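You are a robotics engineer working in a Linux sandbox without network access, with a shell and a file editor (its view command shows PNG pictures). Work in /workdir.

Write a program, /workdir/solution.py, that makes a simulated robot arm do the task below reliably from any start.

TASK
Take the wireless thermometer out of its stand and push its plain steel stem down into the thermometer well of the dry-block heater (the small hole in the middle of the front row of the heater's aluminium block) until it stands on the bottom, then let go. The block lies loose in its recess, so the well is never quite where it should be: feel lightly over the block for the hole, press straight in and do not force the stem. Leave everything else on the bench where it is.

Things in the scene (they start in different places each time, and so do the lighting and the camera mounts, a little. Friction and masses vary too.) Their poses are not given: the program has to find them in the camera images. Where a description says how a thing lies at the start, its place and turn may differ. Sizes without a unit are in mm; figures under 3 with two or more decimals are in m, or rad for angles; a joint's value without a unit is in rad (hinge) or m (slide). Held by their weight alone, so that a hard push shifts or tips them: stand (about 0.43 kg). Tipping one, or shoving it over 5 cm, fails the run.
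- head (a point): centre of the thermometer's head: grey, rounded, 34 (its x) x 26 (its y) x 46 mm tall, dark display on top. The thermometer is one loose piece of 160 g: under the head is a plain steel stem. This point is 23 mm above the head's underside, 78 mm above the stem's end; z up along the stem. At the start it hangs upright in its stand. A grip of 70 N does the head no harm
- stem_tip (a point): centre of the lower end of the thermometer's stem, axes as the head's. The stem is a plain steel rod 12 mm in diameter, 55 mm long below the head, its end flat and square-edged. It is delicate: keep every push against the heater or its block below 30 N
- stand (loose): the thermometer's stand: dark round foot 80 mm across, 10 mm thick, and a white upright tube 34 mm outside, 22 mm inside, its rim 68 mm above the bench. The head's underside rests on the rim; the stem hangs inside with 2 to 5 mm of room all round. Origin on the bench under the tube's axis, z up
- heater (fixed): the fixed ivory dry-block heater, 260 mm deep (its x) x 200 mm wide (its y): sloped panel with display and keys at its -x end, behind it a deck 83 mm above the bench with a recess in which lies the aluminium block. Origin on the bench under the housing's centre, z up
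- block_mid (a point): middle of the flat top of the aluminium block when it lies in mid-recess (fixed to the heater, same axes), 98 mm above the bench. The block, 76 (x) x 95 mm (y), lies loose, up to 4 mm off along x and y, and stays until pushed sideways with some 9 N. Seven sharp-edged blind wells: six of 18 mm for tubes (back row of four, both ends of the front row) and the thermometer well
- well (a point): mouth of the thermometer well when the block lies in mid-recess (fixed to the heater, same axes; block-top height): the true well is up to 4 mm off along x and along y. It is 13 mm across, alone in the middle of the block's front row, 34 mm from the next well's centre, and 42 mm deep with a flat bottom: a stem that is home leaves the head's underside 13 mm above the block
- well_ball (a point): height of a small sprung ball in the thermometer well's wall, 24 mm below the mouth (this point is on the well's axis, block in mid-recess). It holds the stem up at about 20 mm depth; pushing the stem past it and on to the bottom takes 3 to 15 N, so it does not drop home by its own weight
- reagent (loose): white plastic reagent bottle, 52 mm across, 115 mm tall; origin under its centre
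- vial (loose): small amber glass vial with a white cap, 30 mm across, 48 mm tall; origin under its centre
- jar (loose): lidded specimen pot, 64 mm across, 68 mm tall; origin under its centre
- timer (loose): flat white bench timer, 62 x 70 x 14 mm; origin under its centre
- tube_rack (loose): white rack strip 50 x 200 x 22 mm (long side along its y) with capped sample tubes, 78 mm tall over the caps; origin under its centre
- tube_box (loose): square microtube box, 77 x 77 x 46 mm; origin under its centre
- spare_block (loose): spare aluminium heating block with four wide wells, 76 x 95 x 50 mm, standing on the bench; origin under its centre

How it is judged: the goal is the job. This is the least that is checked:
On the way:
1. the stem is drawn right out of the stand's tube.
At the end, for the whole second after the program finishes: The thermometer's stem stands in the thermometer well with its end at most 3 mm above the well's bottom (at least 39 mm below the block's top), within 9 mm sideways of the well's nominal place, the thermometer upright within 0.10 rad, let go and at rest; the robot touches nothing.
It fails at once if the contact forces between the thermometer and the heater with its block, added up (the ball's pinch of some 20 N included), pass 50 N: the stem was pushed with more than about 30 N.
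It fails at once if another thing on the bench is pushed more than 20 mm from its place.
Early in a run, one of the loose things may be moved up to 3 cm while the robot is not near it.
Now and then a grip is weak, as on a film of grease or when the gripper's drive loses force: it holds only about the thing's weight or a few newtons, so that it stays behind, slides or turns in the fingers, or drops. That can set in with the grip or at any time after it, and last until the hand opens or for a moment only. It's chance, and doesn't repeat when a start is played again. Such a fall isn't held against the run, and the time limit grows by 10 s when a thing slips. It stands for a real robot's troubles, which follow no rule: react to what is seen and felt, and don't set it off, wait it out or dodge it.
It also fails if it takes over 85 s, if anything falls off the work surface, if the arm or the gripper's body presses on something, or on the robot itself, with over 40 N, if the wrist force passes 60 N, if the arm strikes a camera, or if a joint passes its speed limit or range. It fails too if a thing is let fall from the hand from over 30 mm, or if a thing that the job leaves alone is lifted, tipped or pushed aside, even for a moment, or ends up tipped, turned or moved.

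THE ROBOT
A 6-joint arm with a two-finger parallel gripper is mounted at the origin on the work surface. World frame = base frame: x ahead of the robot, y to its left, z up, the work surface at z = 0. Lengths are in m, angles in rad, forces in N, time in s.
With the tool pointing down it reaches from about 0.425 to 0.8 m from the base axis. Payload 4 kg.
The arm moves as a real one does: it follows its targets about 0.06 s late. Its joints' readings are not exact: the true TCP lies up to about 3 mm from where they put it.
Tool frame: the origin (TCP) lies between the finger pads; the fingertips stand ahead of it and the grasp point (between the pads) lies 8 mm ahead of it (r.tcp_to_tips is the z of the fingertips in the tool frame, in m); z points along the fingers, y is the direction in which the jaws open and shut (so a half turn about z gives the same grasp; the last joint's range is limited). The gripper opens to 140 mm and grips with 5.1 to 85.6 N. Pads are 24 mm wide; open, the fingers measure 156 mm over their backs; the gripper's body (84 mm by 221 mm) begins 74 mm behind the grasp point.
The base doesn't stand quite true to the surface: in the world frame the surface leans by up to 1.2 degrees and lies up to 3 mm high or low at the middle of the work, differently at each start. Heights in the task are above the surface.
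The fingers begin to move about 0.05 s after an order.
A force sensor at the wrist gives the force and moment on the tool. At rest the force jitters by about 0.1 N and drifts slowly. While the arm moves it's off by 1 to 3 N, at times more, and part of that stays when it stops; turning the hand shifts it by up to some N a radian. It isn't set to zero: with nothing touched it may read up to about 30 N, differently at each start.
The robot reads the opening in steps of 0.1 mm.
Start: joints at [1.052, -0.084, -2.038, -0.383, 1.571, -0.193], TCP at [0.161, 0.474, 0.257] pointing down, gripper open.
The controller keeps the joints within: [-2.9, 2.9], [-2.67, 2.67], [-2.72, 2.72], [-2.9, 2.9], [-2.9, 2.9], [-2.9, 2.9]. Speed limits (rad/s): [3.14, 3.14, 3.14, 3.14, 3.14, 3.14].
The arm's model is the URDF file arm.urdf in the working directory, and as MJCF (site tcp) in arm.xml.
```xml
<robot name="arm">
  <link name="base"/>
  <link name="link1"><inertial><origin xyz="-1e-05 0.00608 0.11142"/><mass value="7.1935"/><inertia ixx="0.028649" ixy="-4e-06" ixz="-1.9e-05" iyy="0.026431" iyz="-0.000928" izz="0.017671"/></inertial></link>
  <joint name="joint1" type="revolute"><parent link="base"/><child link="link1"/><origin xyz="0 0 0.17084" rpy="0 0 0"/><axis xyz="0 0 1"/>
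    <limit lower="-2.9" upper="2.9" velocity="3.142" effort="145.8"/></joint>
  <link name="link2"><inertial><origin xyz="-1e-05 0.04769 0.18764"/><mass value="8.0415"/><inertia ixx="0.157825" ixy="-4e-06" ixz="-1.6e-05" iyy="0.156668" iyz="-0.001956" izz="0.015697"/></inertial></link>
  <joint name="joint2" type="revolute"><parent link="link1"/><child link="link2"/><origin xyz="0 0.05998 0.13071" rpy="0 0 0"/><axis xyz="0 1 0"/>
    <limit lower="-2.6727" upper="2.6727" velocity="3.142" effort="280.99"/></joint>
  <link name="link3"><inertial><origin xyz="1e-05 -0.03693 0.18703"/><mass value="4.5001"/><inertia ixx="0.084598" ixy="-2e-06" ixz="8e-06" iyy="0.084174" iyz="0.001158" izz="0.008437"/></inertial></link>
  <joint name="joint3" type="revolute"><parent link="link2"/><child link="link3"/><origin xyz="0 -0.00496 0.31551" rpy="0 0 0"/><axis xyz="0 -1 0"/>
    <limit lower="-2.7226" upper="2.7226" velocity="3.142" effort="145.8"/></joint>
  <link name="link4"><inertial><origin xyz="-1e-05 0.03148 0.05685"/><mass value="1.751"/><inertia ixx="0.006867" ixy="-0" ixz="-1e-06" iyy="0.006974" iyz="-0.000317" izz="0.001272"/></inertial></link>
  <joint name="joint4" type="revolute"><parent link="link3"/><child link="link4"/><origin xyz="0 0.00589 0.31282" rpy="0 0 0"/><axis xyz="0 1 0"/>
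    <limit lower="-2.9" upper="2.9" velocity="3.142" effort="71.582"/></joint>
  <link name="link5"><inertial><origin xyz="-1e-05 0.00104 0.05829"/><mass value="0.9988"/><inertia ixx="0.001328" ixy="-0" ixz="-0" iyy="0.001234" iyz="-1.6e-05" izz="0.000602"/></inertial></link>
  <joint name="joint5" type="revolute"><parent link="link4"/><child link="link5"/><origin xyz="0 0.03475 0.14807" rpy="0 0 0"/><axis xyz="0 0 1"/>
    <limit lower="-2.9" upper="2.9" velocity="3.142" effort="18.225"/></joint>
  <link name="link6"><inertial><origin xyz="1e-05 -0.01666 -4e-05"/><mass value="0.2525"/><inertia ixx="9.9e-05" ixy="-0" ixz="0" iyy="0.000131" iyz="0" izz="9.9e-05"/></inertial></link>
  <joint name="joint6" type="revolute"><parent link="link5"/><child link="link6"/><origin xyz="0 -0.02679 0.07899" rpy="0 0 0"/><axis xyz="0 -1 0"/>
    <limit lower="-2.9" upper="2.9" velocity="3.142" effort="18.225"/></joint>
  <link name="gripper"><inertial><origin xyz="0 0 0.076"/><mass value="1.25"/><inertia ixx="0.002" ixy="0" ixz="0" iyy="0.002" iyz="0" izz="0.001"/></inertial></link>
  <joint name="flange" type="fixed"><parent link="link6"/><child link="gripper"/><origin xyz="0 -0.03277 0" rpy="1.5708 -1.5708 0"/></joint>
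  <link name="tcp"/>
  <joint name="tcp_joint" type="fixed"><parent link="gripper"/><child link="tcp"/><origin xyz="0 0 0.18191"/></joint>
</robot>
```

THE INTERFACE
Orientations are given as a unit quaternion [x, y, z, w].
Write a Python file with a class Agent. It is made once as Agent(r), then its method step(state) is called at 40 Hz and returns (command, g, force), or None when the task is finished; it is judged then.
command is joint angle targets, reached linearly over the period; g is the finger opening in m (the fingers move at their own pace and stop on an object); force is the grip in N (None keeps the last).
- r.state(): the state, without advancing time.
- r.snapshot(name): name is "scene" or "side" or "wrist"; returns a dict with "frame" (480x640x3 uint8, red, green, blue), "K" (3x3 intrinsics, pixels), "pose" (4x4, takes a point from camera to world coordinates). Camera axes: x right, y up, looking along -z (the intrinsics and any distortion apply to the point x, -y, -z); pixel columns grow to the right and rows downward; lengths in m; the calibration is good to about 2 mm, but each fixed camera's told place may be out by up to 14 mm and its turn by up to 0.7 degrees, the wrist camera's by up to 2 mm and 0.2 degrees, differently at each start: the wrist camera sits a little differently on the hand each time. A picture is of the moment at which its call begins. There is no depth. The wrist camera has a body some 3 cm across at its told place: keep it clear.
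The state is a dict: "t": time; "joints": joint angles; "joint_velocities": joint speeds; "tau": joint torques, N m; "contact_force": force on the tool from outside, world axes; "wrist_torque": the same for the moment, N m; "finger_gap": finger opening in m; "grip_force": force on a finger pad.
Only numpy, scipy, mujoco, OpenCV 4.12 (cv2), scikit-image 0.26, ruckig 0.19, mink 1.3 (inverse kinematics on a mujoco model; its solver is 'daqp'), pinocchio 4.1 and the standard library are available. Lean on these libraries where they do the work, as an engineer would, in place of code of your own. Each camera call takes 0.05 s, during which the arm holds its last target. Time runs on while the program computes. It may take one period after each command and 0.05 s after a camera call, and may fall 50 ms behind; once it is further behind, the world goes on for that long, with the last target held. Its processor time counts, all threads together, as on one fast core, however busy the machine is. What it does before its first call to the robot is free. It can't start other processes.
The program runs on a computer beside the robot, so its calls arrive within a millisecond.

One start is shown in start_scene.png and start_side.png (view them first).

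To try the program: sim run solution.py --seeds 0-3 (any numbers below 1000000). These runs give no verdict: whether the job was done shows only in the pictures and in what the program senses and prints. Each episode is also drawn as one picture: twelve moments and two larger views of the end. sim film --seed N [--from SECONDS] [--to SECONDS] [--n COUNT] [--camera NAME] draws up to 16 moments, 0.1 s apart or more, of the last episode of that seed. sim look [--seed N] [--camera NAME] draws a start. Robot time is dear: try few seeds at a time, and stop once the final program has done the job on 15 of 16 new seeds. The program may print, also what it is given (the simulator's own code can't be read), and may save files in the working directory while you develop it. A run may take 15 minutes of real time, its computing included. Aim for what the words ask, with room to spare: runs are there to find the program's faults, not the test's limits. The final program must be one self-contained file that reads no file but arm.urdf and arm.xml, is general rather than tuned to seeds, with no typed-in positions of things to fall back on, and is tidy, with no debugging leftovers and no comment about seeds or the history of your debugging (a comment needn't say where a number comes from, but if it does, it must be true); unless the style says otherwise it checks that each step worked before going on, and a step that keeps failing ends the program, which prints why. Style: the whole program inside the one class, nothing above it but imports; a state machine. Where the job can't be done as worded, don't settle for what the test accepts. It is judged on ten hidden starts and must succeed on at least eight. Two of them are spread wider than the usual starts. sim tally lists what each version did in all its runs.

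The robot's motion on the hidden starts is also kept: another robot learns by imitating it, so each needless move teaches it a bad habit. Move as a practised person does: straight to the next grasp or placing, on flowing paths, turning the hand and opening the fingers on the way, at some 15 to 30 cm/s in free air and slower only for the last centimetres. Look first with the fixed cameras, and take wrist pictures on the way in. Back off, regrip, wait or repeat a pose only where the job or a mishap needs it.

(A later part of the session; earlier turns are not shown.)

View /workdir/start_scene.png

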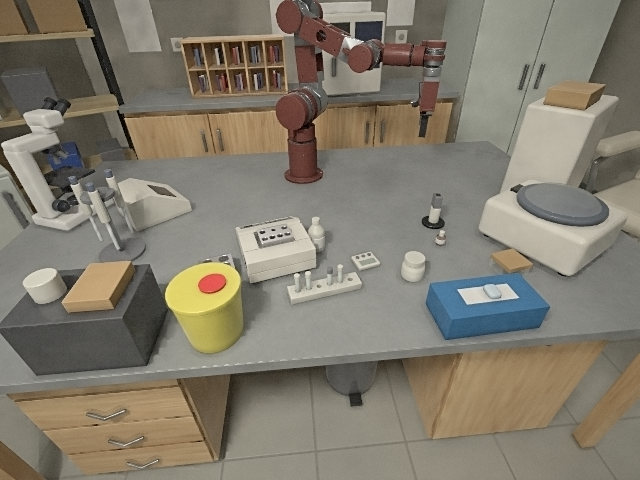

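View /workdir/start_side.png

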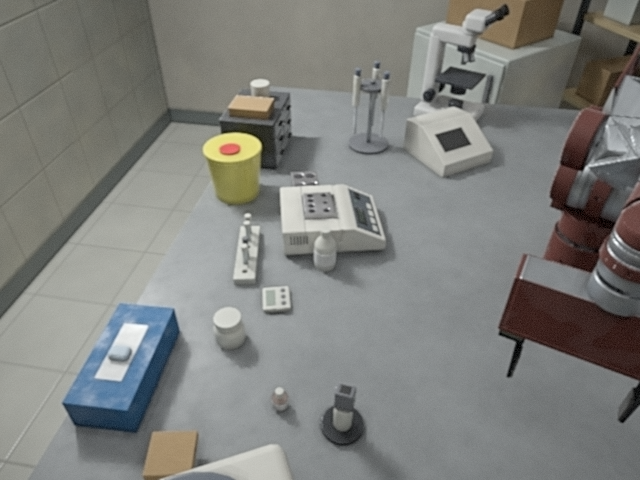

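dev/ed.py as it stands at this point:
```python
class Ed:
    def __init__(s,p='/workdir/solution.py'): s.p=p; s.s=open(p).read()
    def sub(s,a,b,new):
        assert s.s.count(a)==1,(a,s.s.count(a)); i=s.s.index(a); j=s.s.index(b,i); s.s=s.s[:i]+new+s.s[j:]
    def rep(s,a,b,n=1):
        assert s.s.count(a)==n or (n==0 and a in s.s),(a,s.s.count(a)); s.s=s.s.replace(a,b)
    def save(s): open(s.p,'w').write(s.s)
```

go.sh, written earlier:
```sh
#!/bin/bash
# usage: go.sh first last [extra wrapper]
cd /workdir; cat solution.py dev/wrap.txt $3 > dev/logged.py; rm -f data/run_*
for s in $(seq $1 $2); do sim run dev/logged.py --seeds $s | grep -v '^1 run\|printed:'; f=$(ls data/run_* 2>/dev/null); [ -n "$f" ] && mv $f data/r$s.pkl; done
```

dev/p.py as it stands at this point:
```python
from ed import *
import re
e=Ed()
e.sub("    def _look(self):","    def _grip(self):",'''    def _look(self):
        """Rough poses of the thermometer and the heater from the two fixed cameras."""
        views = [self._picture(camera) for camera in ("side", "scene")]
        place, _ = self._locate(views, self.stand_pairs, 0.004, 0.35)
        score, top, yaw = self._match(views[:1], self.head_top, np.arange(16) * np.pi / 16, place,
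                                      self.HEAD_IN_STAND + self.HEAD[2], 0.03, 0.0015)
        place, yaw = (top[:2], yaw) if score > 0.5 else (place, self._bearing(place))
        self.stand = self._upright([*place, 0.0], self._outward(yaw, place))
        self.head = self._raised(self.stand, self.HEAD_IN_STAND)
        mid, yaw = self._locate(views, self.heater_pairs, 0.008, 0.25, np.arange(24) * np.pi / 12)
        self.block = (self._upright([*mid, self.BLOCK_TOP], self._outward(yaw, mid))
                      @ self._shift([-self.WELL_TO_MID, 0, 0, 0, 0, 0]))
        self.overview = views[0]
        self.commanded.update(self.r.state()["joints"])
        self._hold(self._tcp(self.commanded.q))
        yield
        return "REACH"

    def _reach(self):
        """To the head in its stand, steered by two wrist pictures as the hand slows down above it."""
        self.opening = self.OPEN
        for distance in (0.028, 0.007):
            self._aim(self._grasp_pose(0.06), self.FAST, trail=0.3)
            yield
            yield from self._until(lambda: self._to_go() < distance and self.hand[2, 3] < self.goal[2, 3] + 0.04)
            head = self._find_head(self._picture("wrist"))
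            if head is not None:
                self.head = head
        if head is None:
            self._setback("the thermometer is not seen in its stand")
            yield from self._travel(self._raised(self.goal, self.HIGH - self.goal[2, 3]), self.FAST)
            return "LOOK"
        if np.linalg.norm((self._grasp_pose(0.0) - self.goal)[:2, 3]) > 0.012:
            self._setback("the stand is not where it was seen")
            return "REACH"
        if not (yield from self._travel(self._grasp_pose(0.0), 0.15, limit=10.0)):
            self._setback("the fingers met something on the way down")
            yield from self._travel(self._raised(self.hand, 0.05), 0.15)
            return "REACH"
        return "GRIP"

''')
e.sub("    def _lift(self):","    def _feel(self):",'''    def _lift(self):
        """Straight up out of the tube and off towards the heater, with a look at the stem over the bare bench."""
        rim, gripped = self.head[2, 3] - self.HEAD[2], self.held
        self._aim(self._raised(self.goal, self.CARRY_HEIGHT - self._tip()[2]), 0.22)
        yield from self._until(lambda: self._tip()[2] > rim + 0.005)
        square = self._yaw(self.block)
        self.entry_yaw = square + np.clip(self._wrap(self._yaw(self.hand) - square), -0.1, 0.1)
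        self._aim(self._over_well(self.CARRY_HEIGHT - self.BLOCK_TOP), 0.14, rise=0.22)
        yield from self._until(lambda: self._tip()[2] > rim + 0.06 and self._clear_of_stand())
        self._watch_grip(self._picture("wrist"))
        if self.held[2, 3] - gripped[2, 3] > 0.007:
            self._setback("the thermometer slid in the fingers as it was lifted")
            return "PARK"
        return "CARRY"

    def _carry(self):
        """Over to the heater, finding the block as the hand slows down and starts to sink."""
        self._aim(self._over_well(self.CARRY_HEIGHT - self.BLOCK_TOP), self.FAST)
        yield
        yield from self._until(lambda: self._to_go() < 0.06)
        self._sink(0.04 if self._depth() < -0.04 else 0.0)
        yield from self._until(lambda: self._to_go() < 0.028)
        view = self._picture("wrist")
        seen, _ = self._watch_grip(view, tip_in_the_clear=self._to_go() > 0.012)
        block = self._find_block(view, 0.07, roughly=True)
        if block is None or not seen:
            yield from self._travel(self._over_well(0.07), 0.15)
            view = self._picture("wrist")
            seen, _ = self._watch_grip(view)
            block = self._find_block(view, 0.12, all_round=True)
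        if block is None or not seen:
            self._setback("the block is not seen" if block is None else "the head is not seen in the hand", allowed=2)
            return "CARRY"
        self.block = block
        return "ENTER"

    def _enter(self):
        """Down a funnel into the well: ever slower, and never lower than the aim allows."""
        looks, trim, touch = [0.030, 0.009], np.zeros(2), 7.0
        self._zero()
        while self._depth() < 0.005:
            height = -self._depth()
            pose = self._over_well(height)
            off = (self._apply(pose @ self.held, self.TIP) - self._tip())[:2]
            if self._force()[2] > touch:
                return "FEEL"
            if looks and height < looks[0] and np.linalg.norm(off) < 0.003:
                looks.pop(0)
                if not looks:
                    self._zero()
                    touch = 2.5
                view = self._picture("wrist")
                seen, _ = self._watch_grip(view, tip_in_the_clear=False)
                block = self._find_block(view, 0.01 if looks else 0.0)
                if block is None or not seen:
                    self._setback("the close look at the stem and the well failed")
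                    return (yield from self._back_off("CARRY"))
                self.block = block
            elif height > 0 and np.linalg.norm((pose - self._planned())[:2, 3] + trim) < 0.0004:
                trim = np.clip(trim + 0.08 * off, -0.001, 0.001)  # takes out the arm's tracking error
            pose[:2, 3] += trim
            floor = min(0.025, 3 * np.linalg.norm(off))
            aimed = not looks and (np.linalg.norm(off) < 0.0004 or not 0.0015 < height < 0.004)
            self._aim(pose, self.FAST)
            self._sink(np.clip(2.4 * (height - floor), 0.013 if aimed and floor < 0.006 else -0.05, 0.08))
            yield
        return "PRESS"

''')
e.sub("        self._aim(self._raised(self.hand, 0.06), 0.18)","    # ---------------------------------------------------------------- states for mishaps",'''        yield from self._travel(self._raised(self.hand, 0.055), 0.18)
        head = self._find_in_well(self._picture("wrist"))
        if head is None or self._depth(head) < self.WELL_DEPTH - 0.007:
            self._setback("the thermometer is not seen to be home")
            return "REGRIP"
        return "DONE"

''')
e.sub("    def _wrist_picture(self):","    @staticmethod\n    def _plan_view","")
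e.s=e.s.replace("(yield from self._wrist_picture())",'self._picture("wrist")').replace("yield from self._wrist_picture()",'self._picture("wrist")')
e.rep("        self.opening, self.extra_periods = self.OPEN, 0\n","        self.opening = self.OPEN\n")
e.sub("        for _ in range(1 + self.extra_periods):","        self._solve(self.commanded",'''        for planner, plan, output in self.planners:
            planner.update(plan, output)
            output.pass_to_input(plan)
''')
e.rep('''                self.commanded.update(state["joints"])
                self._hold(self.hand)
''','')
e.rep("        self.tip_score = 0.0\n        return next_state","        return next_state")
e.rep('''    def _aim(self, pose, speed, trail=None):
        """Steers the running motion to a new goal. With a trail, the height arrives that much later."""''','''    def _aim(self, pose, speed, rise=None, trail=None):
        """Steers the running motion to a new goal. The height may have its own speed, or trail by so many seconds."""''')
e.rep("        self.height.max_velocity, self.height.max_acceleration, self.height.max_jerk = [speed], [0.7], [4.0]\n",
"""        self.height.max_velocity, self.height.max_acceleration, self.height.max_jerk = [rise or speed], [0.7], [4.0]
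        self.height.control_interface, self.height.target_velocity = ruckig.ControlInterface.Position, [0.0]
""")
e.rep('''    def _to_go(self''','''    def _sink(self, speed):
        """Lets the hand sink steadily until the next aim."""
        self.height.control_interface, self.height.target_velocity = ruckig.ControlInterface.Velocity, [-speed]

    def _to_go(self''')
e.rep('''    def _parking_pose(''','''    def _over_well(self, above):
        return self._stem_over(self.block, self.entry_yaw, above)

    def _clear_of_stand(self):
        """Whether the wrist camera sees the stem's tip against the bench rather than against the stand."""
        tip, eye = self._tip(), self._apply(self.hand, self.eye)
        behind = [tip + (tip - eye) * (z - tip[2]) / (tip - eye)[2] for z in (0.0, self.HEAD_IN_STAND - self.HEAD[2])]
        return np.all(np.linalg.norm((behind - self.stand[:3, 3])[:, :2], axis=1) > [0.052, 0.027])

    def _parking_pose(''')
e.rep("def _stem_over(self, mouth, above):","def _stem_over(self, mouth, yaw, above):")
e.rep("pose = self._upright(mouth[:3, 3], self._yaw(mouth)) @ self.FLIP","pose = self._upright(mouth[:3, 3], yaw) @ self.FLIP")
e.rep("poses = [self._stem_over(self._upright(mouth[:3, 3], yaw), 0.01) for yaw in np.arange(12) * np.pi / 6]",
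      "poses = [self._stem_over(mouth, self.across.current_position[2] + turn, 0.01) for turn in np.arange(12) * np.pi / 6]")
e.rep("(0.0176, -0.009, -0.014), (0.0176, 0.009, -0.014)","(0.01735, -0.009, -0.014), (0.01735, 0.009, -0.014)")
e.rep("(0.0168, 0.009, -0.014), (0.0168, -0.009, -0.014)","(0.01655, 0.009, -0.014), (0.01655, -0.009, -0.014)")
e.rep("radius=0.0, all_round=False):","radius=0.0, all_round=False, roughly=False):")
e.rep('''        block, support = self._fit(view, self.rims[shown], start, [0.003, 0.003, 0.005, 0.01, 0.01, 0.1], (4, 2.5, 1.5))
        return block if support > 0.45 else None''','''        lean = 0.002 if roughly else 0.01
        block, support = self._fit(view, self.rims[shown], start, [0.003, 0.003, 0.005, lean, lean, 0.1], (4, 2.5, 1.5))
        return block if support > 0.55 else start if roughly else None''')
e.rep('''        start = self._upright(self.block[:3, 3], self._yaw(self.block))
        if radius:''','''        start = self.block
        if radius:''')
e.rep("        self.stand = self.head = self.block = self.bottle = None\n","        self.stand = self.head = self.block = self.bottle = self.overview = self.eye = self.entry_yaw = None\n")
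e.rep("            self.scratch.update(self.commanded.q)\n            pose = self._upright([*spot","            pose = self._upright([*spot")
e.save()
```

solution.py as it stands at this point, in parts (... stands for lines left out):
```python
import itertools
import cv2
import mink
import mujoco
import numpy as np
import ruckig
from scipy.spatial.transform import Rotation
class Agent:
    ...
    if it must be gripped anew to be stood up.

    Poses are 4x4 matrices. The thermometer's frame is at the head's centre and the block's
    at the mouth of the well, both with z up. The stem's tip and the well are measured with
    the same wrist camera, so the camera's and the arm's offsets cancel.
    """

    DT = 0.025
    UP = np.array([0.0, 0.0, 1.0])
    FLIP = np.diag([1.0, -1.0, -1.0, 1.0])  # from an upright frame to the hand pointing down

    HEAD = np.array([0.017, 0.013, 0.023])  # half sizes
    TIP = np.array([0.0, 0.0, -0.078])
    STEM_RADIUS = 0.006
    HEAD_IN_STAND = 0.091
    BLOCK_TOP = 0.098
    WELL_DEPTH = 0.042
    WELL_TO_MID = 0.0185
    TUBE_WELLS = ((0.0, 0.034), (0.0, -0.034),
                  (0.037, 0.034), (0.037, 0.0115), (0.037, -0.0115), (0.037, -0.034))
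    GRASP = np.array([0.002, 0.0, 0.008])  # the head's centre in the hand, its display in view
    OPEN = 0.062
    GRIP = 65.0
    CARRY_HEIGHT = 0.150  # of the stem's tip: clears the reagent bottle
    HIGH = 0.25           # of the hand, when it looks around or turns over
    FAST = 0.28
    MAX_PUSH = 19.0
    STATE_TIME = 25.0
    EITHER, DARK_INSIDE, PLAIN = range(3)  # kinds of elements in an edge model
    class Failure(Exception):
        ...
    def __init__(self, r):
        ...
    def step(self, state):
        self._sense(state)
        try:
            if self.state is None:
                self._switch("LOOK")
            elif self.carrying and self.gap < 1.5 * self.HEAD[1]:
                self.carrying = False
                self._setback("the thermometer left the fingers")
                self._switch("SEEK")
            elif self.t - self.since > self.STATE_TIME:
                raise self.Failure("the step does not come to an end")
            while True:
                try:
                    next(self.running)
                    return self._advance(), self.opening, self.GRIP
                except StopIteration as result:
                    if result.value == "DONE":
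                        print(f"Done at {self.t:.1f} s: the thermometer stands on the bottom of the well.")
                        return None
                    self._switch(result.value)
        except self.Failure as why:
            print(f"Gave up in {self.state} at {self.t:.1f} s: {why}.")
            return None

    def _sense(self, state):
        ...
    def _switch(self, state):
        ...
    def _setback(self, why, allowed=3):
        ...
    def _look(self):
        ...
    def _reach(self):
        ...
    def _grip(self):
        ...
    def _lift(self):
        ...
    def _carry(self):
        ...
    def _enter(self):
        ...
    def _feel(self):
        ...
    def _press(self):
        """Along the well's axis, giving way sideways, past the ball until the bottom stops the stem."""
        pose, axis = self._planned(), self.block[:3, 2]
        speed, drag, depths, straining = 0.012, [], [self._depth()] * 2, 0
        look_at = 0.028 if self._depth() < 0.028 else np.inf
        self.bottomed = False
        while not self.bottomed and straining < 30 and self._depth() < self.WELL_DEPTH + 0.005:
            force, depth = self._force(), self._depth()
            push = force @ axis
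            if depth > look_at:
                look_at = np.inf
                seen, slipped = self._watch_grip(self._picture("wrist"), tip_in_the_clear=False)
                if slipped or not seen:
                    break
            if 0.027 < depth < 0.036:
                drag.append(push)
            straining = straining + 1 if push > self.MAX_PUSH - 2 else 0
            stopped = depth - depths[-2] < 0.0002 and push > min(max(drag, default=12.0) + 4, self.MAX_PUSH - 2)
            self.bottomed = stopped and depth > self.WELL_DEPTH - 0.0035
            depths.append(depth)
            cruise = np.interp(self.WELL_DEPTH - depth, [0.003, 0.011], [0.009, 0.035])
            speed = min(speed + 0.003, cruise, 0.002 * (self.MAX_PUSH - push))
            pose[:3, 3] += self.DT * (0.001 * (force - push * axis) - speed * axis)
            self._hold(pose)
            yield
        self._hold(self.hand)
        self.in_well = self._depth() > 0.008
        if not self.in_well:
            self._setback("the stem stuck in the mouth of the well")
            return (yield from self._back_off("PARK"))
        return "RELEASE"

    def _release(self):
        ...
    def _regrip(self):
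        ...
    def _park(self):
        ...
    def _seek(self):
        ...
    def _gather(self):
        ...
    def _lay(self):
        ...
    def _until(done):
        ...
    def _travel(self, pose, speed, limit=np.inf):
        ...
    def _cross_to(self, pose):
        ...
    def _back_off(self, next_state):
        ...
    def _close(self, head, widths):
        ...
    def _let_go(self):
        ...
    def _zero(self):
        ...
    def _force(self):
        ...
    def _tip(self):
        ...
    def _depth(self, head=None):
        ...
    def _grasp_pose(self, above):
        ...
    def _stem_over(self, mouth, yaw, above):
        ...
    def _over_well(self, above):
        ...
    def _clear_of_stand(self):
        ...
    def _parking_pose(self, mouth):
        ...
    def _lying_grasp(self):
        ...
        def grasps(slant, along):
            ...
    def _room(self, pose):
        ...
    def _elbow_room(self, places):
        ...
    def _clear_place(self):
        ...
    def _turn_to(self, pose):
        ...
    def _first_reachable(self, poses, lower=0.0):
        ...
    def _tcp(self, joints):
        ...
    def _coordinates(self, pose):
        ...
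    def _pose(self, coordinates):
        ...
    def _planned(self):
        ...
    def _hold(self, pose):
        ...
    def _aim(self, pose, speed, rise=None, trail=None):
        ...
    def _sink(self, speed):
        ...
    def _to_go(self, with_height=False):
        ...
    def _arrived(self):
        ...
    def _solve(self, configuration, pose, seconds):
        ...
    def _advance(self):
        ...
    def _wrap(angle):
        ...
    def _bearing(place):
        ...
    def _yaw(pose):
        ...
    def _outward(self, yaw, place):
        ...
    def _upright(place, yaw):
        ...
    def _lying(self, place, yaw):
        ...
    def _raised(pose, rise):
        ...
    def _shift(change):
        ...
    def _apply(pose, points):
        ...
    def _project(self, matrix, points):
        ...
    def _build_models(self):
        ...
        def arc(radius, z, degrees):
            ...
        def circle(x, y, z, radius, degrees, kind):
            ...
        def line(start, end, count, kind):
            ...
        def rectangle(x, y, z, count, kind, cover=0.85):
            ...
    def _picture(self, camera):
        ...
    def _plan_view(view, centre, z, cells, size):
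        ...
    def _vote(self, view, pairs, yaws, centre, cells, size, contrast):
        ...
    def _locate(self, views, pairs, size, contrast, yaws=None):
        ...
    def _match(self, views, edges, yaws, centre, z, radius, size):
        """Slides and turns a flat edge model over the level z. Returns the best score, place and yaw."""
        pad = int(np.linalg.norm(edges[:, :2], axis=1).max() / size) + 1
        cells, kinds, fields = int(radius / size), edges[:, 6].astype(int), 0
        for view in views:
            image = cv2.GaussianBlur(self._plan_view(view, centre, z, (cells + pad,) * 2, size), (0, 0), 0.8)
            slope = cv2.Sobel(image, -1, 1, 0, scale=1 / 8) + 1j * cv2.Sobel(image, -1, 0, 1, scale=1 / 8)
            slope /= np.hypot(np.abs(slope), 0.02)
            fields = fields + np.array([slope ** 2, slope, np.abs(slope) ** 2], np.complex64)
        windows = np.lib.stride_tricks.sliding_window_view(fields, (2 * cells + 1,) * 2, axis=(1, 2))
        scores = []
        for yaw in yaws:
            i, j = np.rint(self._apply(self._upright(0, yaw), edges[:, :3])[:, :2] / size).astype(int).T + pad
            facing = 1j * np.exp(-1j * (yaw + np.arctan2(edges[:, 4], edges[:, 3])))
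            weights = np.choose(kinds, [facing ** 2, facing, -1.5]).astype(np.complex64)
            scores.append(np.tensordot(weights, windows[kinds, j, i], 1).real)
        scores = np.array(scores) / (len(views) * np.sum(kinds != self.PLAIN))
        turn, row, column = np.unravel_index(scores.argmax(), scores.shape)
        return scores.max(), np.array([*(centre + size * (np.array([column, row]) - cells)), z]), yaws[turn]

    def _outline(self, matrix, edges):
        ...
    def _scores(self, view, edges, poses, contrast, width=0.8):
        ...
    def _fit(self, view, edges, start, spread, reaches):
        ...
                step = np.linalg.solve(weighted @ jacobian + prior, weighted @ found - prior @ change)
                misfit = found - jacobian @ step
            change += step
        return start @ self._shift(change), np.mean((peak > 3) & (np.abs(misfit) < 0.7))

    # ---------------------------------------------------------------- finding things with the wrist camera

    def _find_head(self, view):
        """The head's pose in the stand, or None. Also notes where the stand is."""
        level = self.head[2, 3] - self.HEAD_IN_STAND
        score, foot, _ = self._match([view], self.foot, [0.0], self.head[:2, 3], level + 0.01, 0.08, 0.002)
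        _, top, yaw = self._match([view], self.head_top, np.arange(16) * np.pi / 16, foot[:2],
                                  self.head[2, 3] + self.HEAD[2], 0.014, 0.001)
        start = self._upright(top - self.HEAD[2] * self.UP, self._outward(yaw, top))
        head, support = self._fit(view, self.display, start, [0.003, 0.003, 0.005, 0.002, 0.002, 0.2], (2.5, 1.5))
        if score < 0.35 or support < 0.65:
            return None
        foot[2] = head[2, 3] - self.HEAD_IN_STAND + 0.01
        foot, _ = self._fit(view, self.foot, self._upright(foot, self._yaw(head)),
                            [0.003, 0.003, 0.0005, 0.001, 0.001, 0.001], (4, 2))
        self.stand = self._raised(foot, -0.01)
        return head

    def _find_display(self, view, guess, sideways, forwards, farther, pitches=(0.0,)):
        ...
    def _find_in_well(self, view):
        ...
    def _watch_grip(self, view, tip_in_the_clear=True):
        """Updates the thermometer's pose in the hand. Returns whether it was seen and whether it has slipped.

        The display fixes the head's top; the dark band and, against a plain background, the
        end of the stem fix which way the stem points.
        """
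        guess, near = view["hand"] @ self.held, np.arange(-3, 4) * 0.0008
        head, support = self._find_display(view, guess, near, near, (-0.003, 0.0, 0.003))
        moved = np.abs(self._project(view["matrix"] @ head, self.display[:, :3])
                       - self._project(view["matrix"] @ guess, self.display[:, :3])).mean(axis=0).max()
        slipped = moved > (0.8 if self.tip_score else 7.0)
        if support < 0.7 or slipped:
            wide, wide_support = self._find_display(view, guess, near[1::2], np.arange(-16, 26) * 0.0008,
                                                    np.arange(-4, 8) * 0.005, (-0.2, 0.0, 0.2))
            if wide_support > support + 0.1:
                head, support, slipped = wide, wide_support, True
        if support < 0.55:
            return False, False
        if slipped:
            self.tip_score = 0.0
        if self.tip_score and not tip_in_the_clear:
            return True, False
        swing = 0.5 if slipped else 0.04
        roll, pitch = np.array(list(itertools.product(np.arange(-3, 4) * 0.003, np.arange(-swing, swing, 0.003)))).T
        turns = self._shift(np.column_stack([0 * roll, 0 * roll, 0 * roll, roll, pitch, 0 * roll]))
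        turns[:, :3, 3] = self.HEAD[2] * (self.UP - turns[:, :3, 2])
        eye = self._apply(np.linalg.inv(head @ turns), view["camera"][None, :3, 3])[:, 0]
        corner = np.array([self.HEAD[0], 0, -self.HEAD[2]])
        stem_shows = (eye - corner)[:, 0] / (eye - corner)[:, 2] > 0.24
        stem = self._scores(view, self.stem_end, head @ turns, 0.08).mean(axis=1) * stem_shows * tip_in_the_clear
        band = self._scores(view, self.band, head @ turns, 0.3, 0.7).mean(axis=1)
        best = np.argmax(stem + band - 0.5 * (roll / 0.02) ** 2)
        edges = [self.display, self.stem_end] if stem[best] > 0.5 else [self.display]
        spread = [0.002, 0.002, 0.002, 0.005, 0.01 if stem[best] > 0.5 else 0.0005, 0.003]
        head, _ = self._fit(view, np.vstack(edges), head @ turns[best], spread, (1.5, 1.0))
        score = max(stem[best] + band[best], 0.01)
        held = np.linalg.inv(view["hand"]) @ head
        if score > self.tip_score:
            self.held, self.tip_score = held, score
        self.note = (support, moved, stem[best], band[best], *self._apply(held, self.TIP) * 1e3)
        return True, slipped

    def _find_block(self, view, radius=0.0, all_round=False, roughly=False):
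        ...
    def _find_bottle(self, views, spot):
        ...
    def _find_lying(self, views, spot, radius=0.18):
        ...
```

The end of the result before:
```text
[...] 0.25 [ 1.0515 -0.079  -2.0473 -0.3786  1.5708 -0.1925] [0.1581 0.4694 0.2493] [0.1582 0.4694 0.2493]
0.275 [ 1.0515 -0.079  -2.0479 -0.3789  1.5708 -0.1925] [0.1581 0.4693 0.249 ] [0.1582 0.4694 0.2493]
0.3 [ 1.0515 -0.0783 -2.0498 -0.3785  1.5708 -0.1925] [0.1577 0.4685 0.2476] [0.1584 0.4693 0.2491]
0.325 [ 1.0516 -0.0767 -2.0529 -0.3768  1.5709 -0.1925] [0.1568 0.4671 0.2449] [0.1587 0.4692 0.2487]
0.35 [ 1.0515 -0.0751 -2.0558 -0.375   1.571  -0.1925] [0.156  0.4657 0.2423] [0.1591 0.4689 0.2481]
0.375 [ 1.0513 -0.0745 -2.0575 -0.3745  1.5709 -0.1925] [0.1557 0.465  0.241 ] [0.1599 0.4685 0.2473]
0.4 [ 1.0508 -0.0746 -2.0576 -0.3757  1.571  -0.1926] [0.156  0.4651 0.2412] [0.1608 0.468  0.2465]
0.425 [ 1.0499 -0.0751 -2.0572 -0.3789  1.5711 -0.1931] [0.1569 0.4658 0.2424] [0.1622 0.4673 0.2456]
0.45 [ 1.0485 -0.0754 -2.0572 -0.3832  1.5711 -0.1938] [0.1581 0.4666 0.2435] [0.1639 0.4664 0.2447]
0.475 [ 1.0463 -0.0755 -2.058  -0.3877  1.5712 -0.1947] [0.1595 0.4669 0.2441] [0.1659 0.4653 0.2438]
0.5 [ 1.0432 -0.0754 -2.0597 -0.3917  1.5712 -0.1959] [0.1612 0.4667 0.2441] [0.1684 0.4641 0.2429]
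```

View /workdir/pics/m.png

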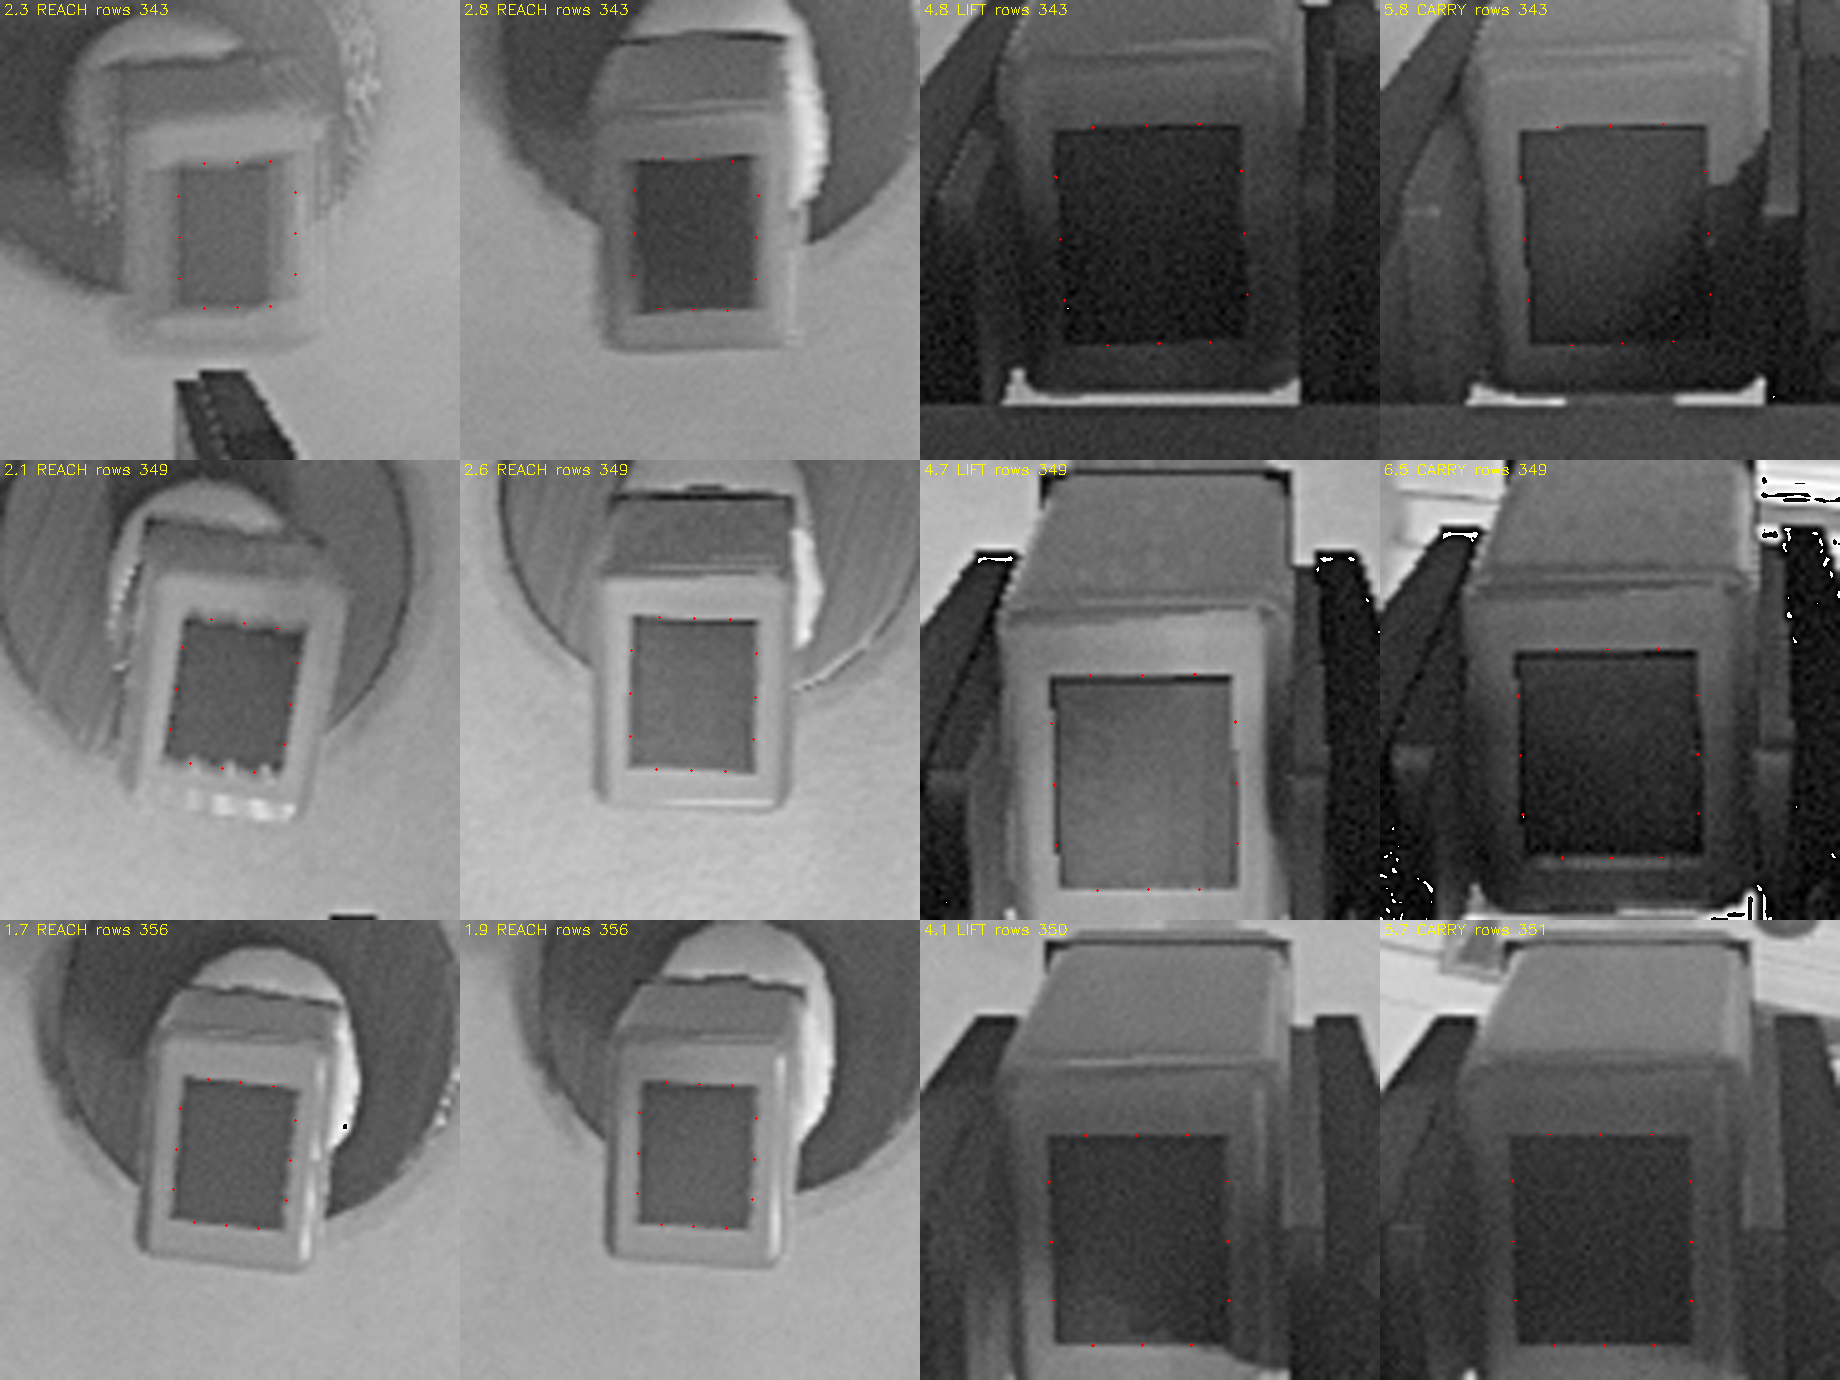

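```bash
cd /workdir; cat > dev/p.py <<'E'
from ed import *
e=Ed()
e.sub("        for distance in (0.028, 0.007):","        if head is None:\n            self._setback(\"the thermometer is not seen in its stand",'''        above = 0.06
        for distance, height_spread in ((0.028, 0.001), (0.003, 0.006)):
            self._aim(self._grasp_pose(above), self.FAST, trail=0.25)
            yield
            yield from self._until(lambda: self._to_go() < distance and self.hand[2, 3] < self.goal[2, 3] + 0.04)
            head = self._find_head((yield from self._passing_picture()), height_spread)
            if head is not None:
                self.head, above = head, 0.04
''')
e.rep("    def _find_head(self, view):","    def _find_head(self, view, height_spread=0.003):")
e.rep("head, support = self._fit(view, self.display, start, [0.003, 0.003, 0.005, 0.002, 0.002, 0.2], (2.5, 1.5))",
      "spread = [0.003, 0.003, height_spread, 0.002, 0.002, 0.2]\n        head, support = self._fit(view, self.display, start, spread, (2.5, 1.5))")
e.rep("if score < 0.35 or support < 0.65:","if score < 0.35 or support < 0.55:")
e.rep('''        self._watch_grip(self._picture("wrist"))
        if self.held[2, 3]''','''        self._watch_grip((yield from self._passing_picture()))
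        if self.held[2, 3]''')
e.rep('''        view = self._picture("wrist")
        seen, _ = self._watch_grip(view, tip_in_the_clear=self''','''        view = yield from self._passing_picture()
        seen, _ = self._watch_grip(view, tip_in_the_clear=self''')
e.rep('''                view = self._picture("wrist")
                seen, _ = self._watch_grip(view, tip_in_the_clear=False)
                block''','''                view = yield from self._passing_picture()
                seen, _ = self._watch_grip(view, tip_in_the_clear=False)
                block''')
e.rep('''    @staticmethod
    def _plan_view''','''    def _passing_picture(self):
        """A wrist picture on the move: the two periods it takes are made up just before and just after it."""
        self.hurry = True
        yield
        view = self._picture("wrist")
        self.hurry = True
        return view

    @staticmethod
    def _plan_view''')
e.rep("        self.opening = self.OPEN\n        self.stand","        self.opening, self.hurry = self.OPEN, False\n        self.stand")
e.rep('''            planner.update(plan, output)
            output.pass_to_input(plan)
''','''            for _ in range(1 + self.hurry):
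                planner.update(plan, output)
                output.pass_to_input(plan)
        self.hurry = False
''')
e.rep('''        self.commanded.update(self.r.state()["joints"])
        self._hold(self._tcp(self.commanded.q))
''','')
e.rep('''            if self.state is None:
''','''            if self.state is None:
                # The waiting arm sags below its start; taking over from the sagged joints would make it dip again.
                self.commanded.update(np.clip(self.START, state["joints"] - 0.015, state["joints"] + 0.015))
                self._hold(self._tcp(self.commanded.q))
''')
e.rep("    DT = 0.025\n","    DT = 0.025\n    START = np.array([1.052, -0.084, -2.038, -0.383, 1.571, -0.193])\n")
e.rep("0.027 < depth < 0.036","0.026 < depth < 0.034")
e.rep("depth > self.WELL_DEPTH - 0.0035","depth > self.WELL_DEPTH - 0.005")
e.rep("np.tensordot(weights, windows[kinds, j, i], 1).real",'np.einsum("k,kji->ji", weights, windows[kinds, j, i]).real')
e.rep("slipped = moved > (0.8 if self.tip_score else 7.0)","slipped = moved > (1.0 if self.tip_score else 7.0)")
e.save()
E
python dev/p.py
cat > dev/fault.txt <<'E'
_L=Agent
import json
class Agent(_L):
    """Dev only: loosens the fingers once, for a given number of periods."""
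    def __init__(s,r):
        super().__init__(r); s.F=json.load(open('dev/fault.json')); s.left=None; s.n=0
    def _over_well(s,above):
        p=super()._over_well(above)
        if s.F.get('bias') and not s.setbacks: p[:2,3]+=s.F['bias']
        return p
    def step(s,st):
        out=super().step(st)
        if out is None: return None
        if s.left is None and s.state==s.F.get('state') and eval(s.F['when']): s.left=s.F['n']; print('FAULT',s.t,s._tip()*1e3)
        if s.left: s.left-=1; return out[0],s.F['gap'],out[2]
        return out
E
f(){ echo "$2" > dev/fault.json; dev/go.sh $1 $1 dev/fault.txt | grep -v drawn; }
f 20 '{"state":"CARRY","when":"s._to_go()<0.36","n":10,"gap":0.03}'
f 21 '{"state":"LIFT","when":"s._tip()[2]>0.03","n":14,"gap":0.03}'
f 22 '{"bias":[0.0015,-0.001]}'
```

```text
seed 20: ran (32.3 s, 1.2 s of it while the program computed)
  peaks (forces smoothed over 0.04 s; joint_speed as a share of its limit): {'wrist_N': 24.86, 'joint_speed': 0.68}
    0.00 LOOK  gap 140.5 sq 0
    0.12 REACH  gap 140.5 sq 0
     1.55 head [416.42 359.56  87.91] axis [-0.02  0.  ] yaw -16.6 sup 0.55 0 19ms
     2.05 head [414.93 359.39  83.42] axis [-0.    0.01] yaw -16.7 sup 0.47 0 24ms
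    2.65 GRIP  gap 61.9 sq 0
    2.95 LIFT  gap 25.8 sq 65
     4.22 held 10 [ 2.47 -0.3   7.26] axis [-0.66 -0.44] yaw -0.3 sup 1.00 [ 1.    1.65  0.95  0.01  3.36  0.3  85.25] 12ms
    4.22 CARRY  gap 25.8 sq 65
    FAULT 4.225 [419.91 298.5  151.64]
    4.7 s: the thermometer left the fingers
    4.67 SEEK  gap 16.2 sq 0
     6.50 block [436.26 -17.27  95.72] axis [-0.29 -0.43] yaw 1.2 sup 1.00 0 32ms
     6.50 block [437.17 -17.92  94.56] axis [-0.55  0.35] yaw 1.3 sup 0.99 0 23ms
     lying (array([547.66,  99.31,  75.56]), array([-1.  , -0.08, -0.  ])) (np.float64(0.3774025656960227),) bottle [0.39 0.11] 0.9359761849999999
    6.50 GATHER  gap 140.0 sq 0
    11.0 s: the lying thermometer was missed
    11.19 SEEK  gap 14.3 sq 0
     14.07 block [436.1  -17.75  95.49] axis [-0.76  0.05] yaw 1.2 sup 0.97 0 39ms
     14.07 block [437.05 -18.42  94.12] axis [-0.43  0.67] yaw 1.3 sup 0.97 0 31ms
     lying (array([566.57, -20.94,  75.12]), array([-0.19,  0.98, -0.  ])) (np.float64(0.4062170548872514),) bottle [0.39 0.12] 1.17584454
    14.07 GATHER  gap 140.0 sq 0
    19.0 s: the lying thermometer was missed
    19.17 SEEK  gap 14.3 sq 0
     21.89 block [436.52 -18.89  95.44] axis [-1.04  0.33] yaw 1.3 sup 0.99 0 32ms
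     21.89 block [436.75 -19.99  95.15] axis [-1.07  0.27] yaw 1.2 sup 0.93 0 31ms
     lying (array([567.41,  96.18,  56.15]), array([-1.,  0., -0.])) (np.float64(0.4029600837013938),) bottle [0.39 0.11] 0.9958079090000007
    21.89 GATHER  gap 140.0 sq 0
    27.1 s: the lying thermometer was missed
    27.20 SEEK  gap 14.3 sq 0
     30.62 block [437.8  -18.04  97.26] axis [-0.58 -0.04] yaw 1.1 sup 0.99 0 48ms
     30.62 block [438.65 -18.67  95.24] axis [-0.46  0.57] yaw 1.2 sup 0.96 0 43ms
     lying (array([572.63, -46.02,  44.24]), array([-0.19,  0.98, -0.  ])) (np.float64(0.4137701988220215),) bottle [0.48 0.02] 1.2478682610000007
    Gave up in GATHER at 30.6 s: the fallen thermometer lies where the hand would knock something over.
    30.62 GATHER  gap 140.0 sq 0
seed 21: ran (25.66 s, 0.11 s of it while the program computed)
  peaks (forces smoothed over 0.04 s; joint_speed as a share of its limit): {'wrist_N': 15.76, 'joint_speed': 0.26}
    0.00 LOOK  gap 140.5 sq 0
    0.23 REACH  gap 140.5 sq 0
     1.98 head [492.17 199.98  91.84] axis [0. 0.] yaw -1.2 sup 0.73 0 27ms
     2.51 head [493.01 199.45  95.26] axis [ 0.01 -0.  ] yaw -0.8 sup 0.72 0 27ms
    3.06 GRIP  gap 61.9 sq 0
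    3.36 LIFT  gap 25.8 sq 65
    FAULT 3.7083 [490.74 198.79  32.04]
    4.2 s: the thermometer left the fingers
    4.21 SEEK  gap 16.2 sq 0
     5.36 head [491.12 196.92  94.36] axis [-0. -0.] yaw -6.2 sup 0.78 0 15ms
    5.36 REACH  gap 61.9 sq 0
     5.46 head [491.23 196.95  94.64] axis [-0. -0.] yaw -5.9 sup 0.75 0 15ms
     5.86 head [491.   196.83  94.17] axis [-0.  0.] yaw -5.9 sup 0.73 0 20ms
    6.46 GRIP  gap 61.9 sq 0
    6.76 LIFT  gap 25.8 sq 65
     7.96 held 10 [1.12 0.14 8.52] axis [ 1.24 -0.43] yaw 0.4 sup 1.00 [ 1.    0.14  0.98  0.93 -0.56  0.72 86.5 ] 15ms
    7.96 CARRY  gap 25.8 sq 65
     8.88 held 11 [ 3.45  0.5  10.4 ] axis [-1.52 -0.47] yaw 0.1 sup 0.75 [ 1.    4.36  0.72 -0.14  5.53  1.14 88.37] 51ms
     8.88 block [515.77 -77.73 100.28] axis [0.   0.08] yaw -13.7 sup 0.98 0 36ms
    8.88 ENTER [-13.21  13.53  47.04] gap 25.8 sq 65
     9.33 held 10 [ 3.45  0.5  10.4 ] axis [-1.52 -0.47] yaw 0.1 sup 1.00 0 4ms
     9.33 block [515.5  -77.72 100.23] axis [0.49 0.53] yaw -13.7 sup 0.97 0 11ms
     9.83 held 10 [ 3.45  0.5  10.4 ] axis [-1.52 -0.47] yaw 0.1 sup 1.00 0 4ms
     9.83 block [515.46 -77.76 100.53] axis [0.81 0.78] yaw -13.6 sup 0.96 0 3ms
     10.06 held 10 [ 3.45  0.5  10.4 ] axis [-1.52 -0.47] yaw 0.1 sup 1.00 0 8ms
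    10.06 FEEL [ 0.87 -0.16  4.61] gap 25.8 sq 65
     22.08 held 10 [ 3.45  0.5  10.4 ] axis [-1.52 -0.47] yaw 0.1 sup 1.00 0 3ms
    22.08 PRESS [5.37 0.02 0.52] gap 25.8 sq 65
     23.11 held 10 [ 3.45  0.5  10.4 ] axis [-1.52 -0.47] yaw 0.1 sup 0.92 0 0ms
    23.51 RELEASE [  5.9   -0.23 -37.29] gap 25.8 sq 65
     24.31 inwell [517.82 -77.91 138.46] axis [-0.  0.] yaw -6.0 sup 1.00 40.027454963275666 7ms
    Done at 24.3 s: the thermometer stands on the bottom of the well.
seed 22: ran (14.82 s)
  peaks (forces smoothed over 0.04 s; joint_speed as a share of its limit): {'wrist_N': 11.15, 'joint_speed': 0.23}
    0.00 LOOK  gap 140.5 sq 0
    0.12 REACH  gap 140.5 sq 0
     1.57 head [458.64 352.06  89.82] axis [-0.01  0.  ] yaw -2.6 sup 0.42 0 27ms
     1.98 head [458.4  351.62  88.18] axis [-0.02 -0.  ] yaw -2.0 sup 0.68 0 35ms
    2.52 GRIP  gap 61.9 sq 0
    2.83 LIFT  gap 25.8 sq 65
     4.15 held 10 [2.4  0.41 6.72] axis [ 0.95 -0.2 ] yaw 0.7 sup 1.00 [ 1.    0.32  0.87  0.65  1.11  0.68 84.71] 7ms
    4.15 CARRY  gap 25.8 sq 65
     5.65 held 10 [2.04 0.31 7.48] axis [ 0.82 -0.29] yaw 1.0 sup 1.00 [ 1.    0.16  0.81  0.74  0.92  0.7  85.47] 7ms
     5.65 block [648.87 -62.14  93.2 ] axis [-0.02  0.01] yaw 5.8 sup 0.99 0 44ms
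    5.65 ENTER [-2.55 19.78 55.29] gap 25.8 sq 65
     6.25 held 10 [2.04 0.31 7.48] axis [ 0.82 -0.29] yaw 1.0 sup 0.92 0 3ms
     6.25 block [648.57 -62.2   93.62] axis [-0.09 -0.03] yaw 5.8 sup 1.00 0 12ms
     6.55 held 10 [2.04 0.31 7.48] axis [ 0.82 -0.29] yaw 1.0 sup 1.00 0 3ms
     6.55 block [648.53 -62.15  93.74] axis [ 0.04 -0.07] yaw 5.7 sup 0.99 0 4ms
     7.12 held 10 [2.04 0.31 7.48] axis [ 0.82 -0.29] yaw 1.0 sup 1.00 0 3ms
    7.12 FEEL [ 2.05 -1.57  2.19] gap 25.8 sq 65
     11.07 held 10 [2.04 0.31 7.48] axis [ 0.82 -0.29] yaw 1.0 sup 1.00 0 4ms
    11.07 PRESS [ 0.73 -0.86 -1.92] gap 25.8 sq 65
     12.05 held 10 [2.04 0.31 7.48] axis [ 0.82 -0.29] yaw 1.0 sup 0.92 0 0ms
    12.68 RELEASE [  1.01  -0.48 -39.86] gap 25.8 sq 65
     13.47 inwell [649.42 -62.04 130.3 ] axis [-0. -0.] yaw 9.2 sup 1.00 41.433641378067854 11ms
    Done at 13.5 s: the thermometer stands on the bottom of the well.
```

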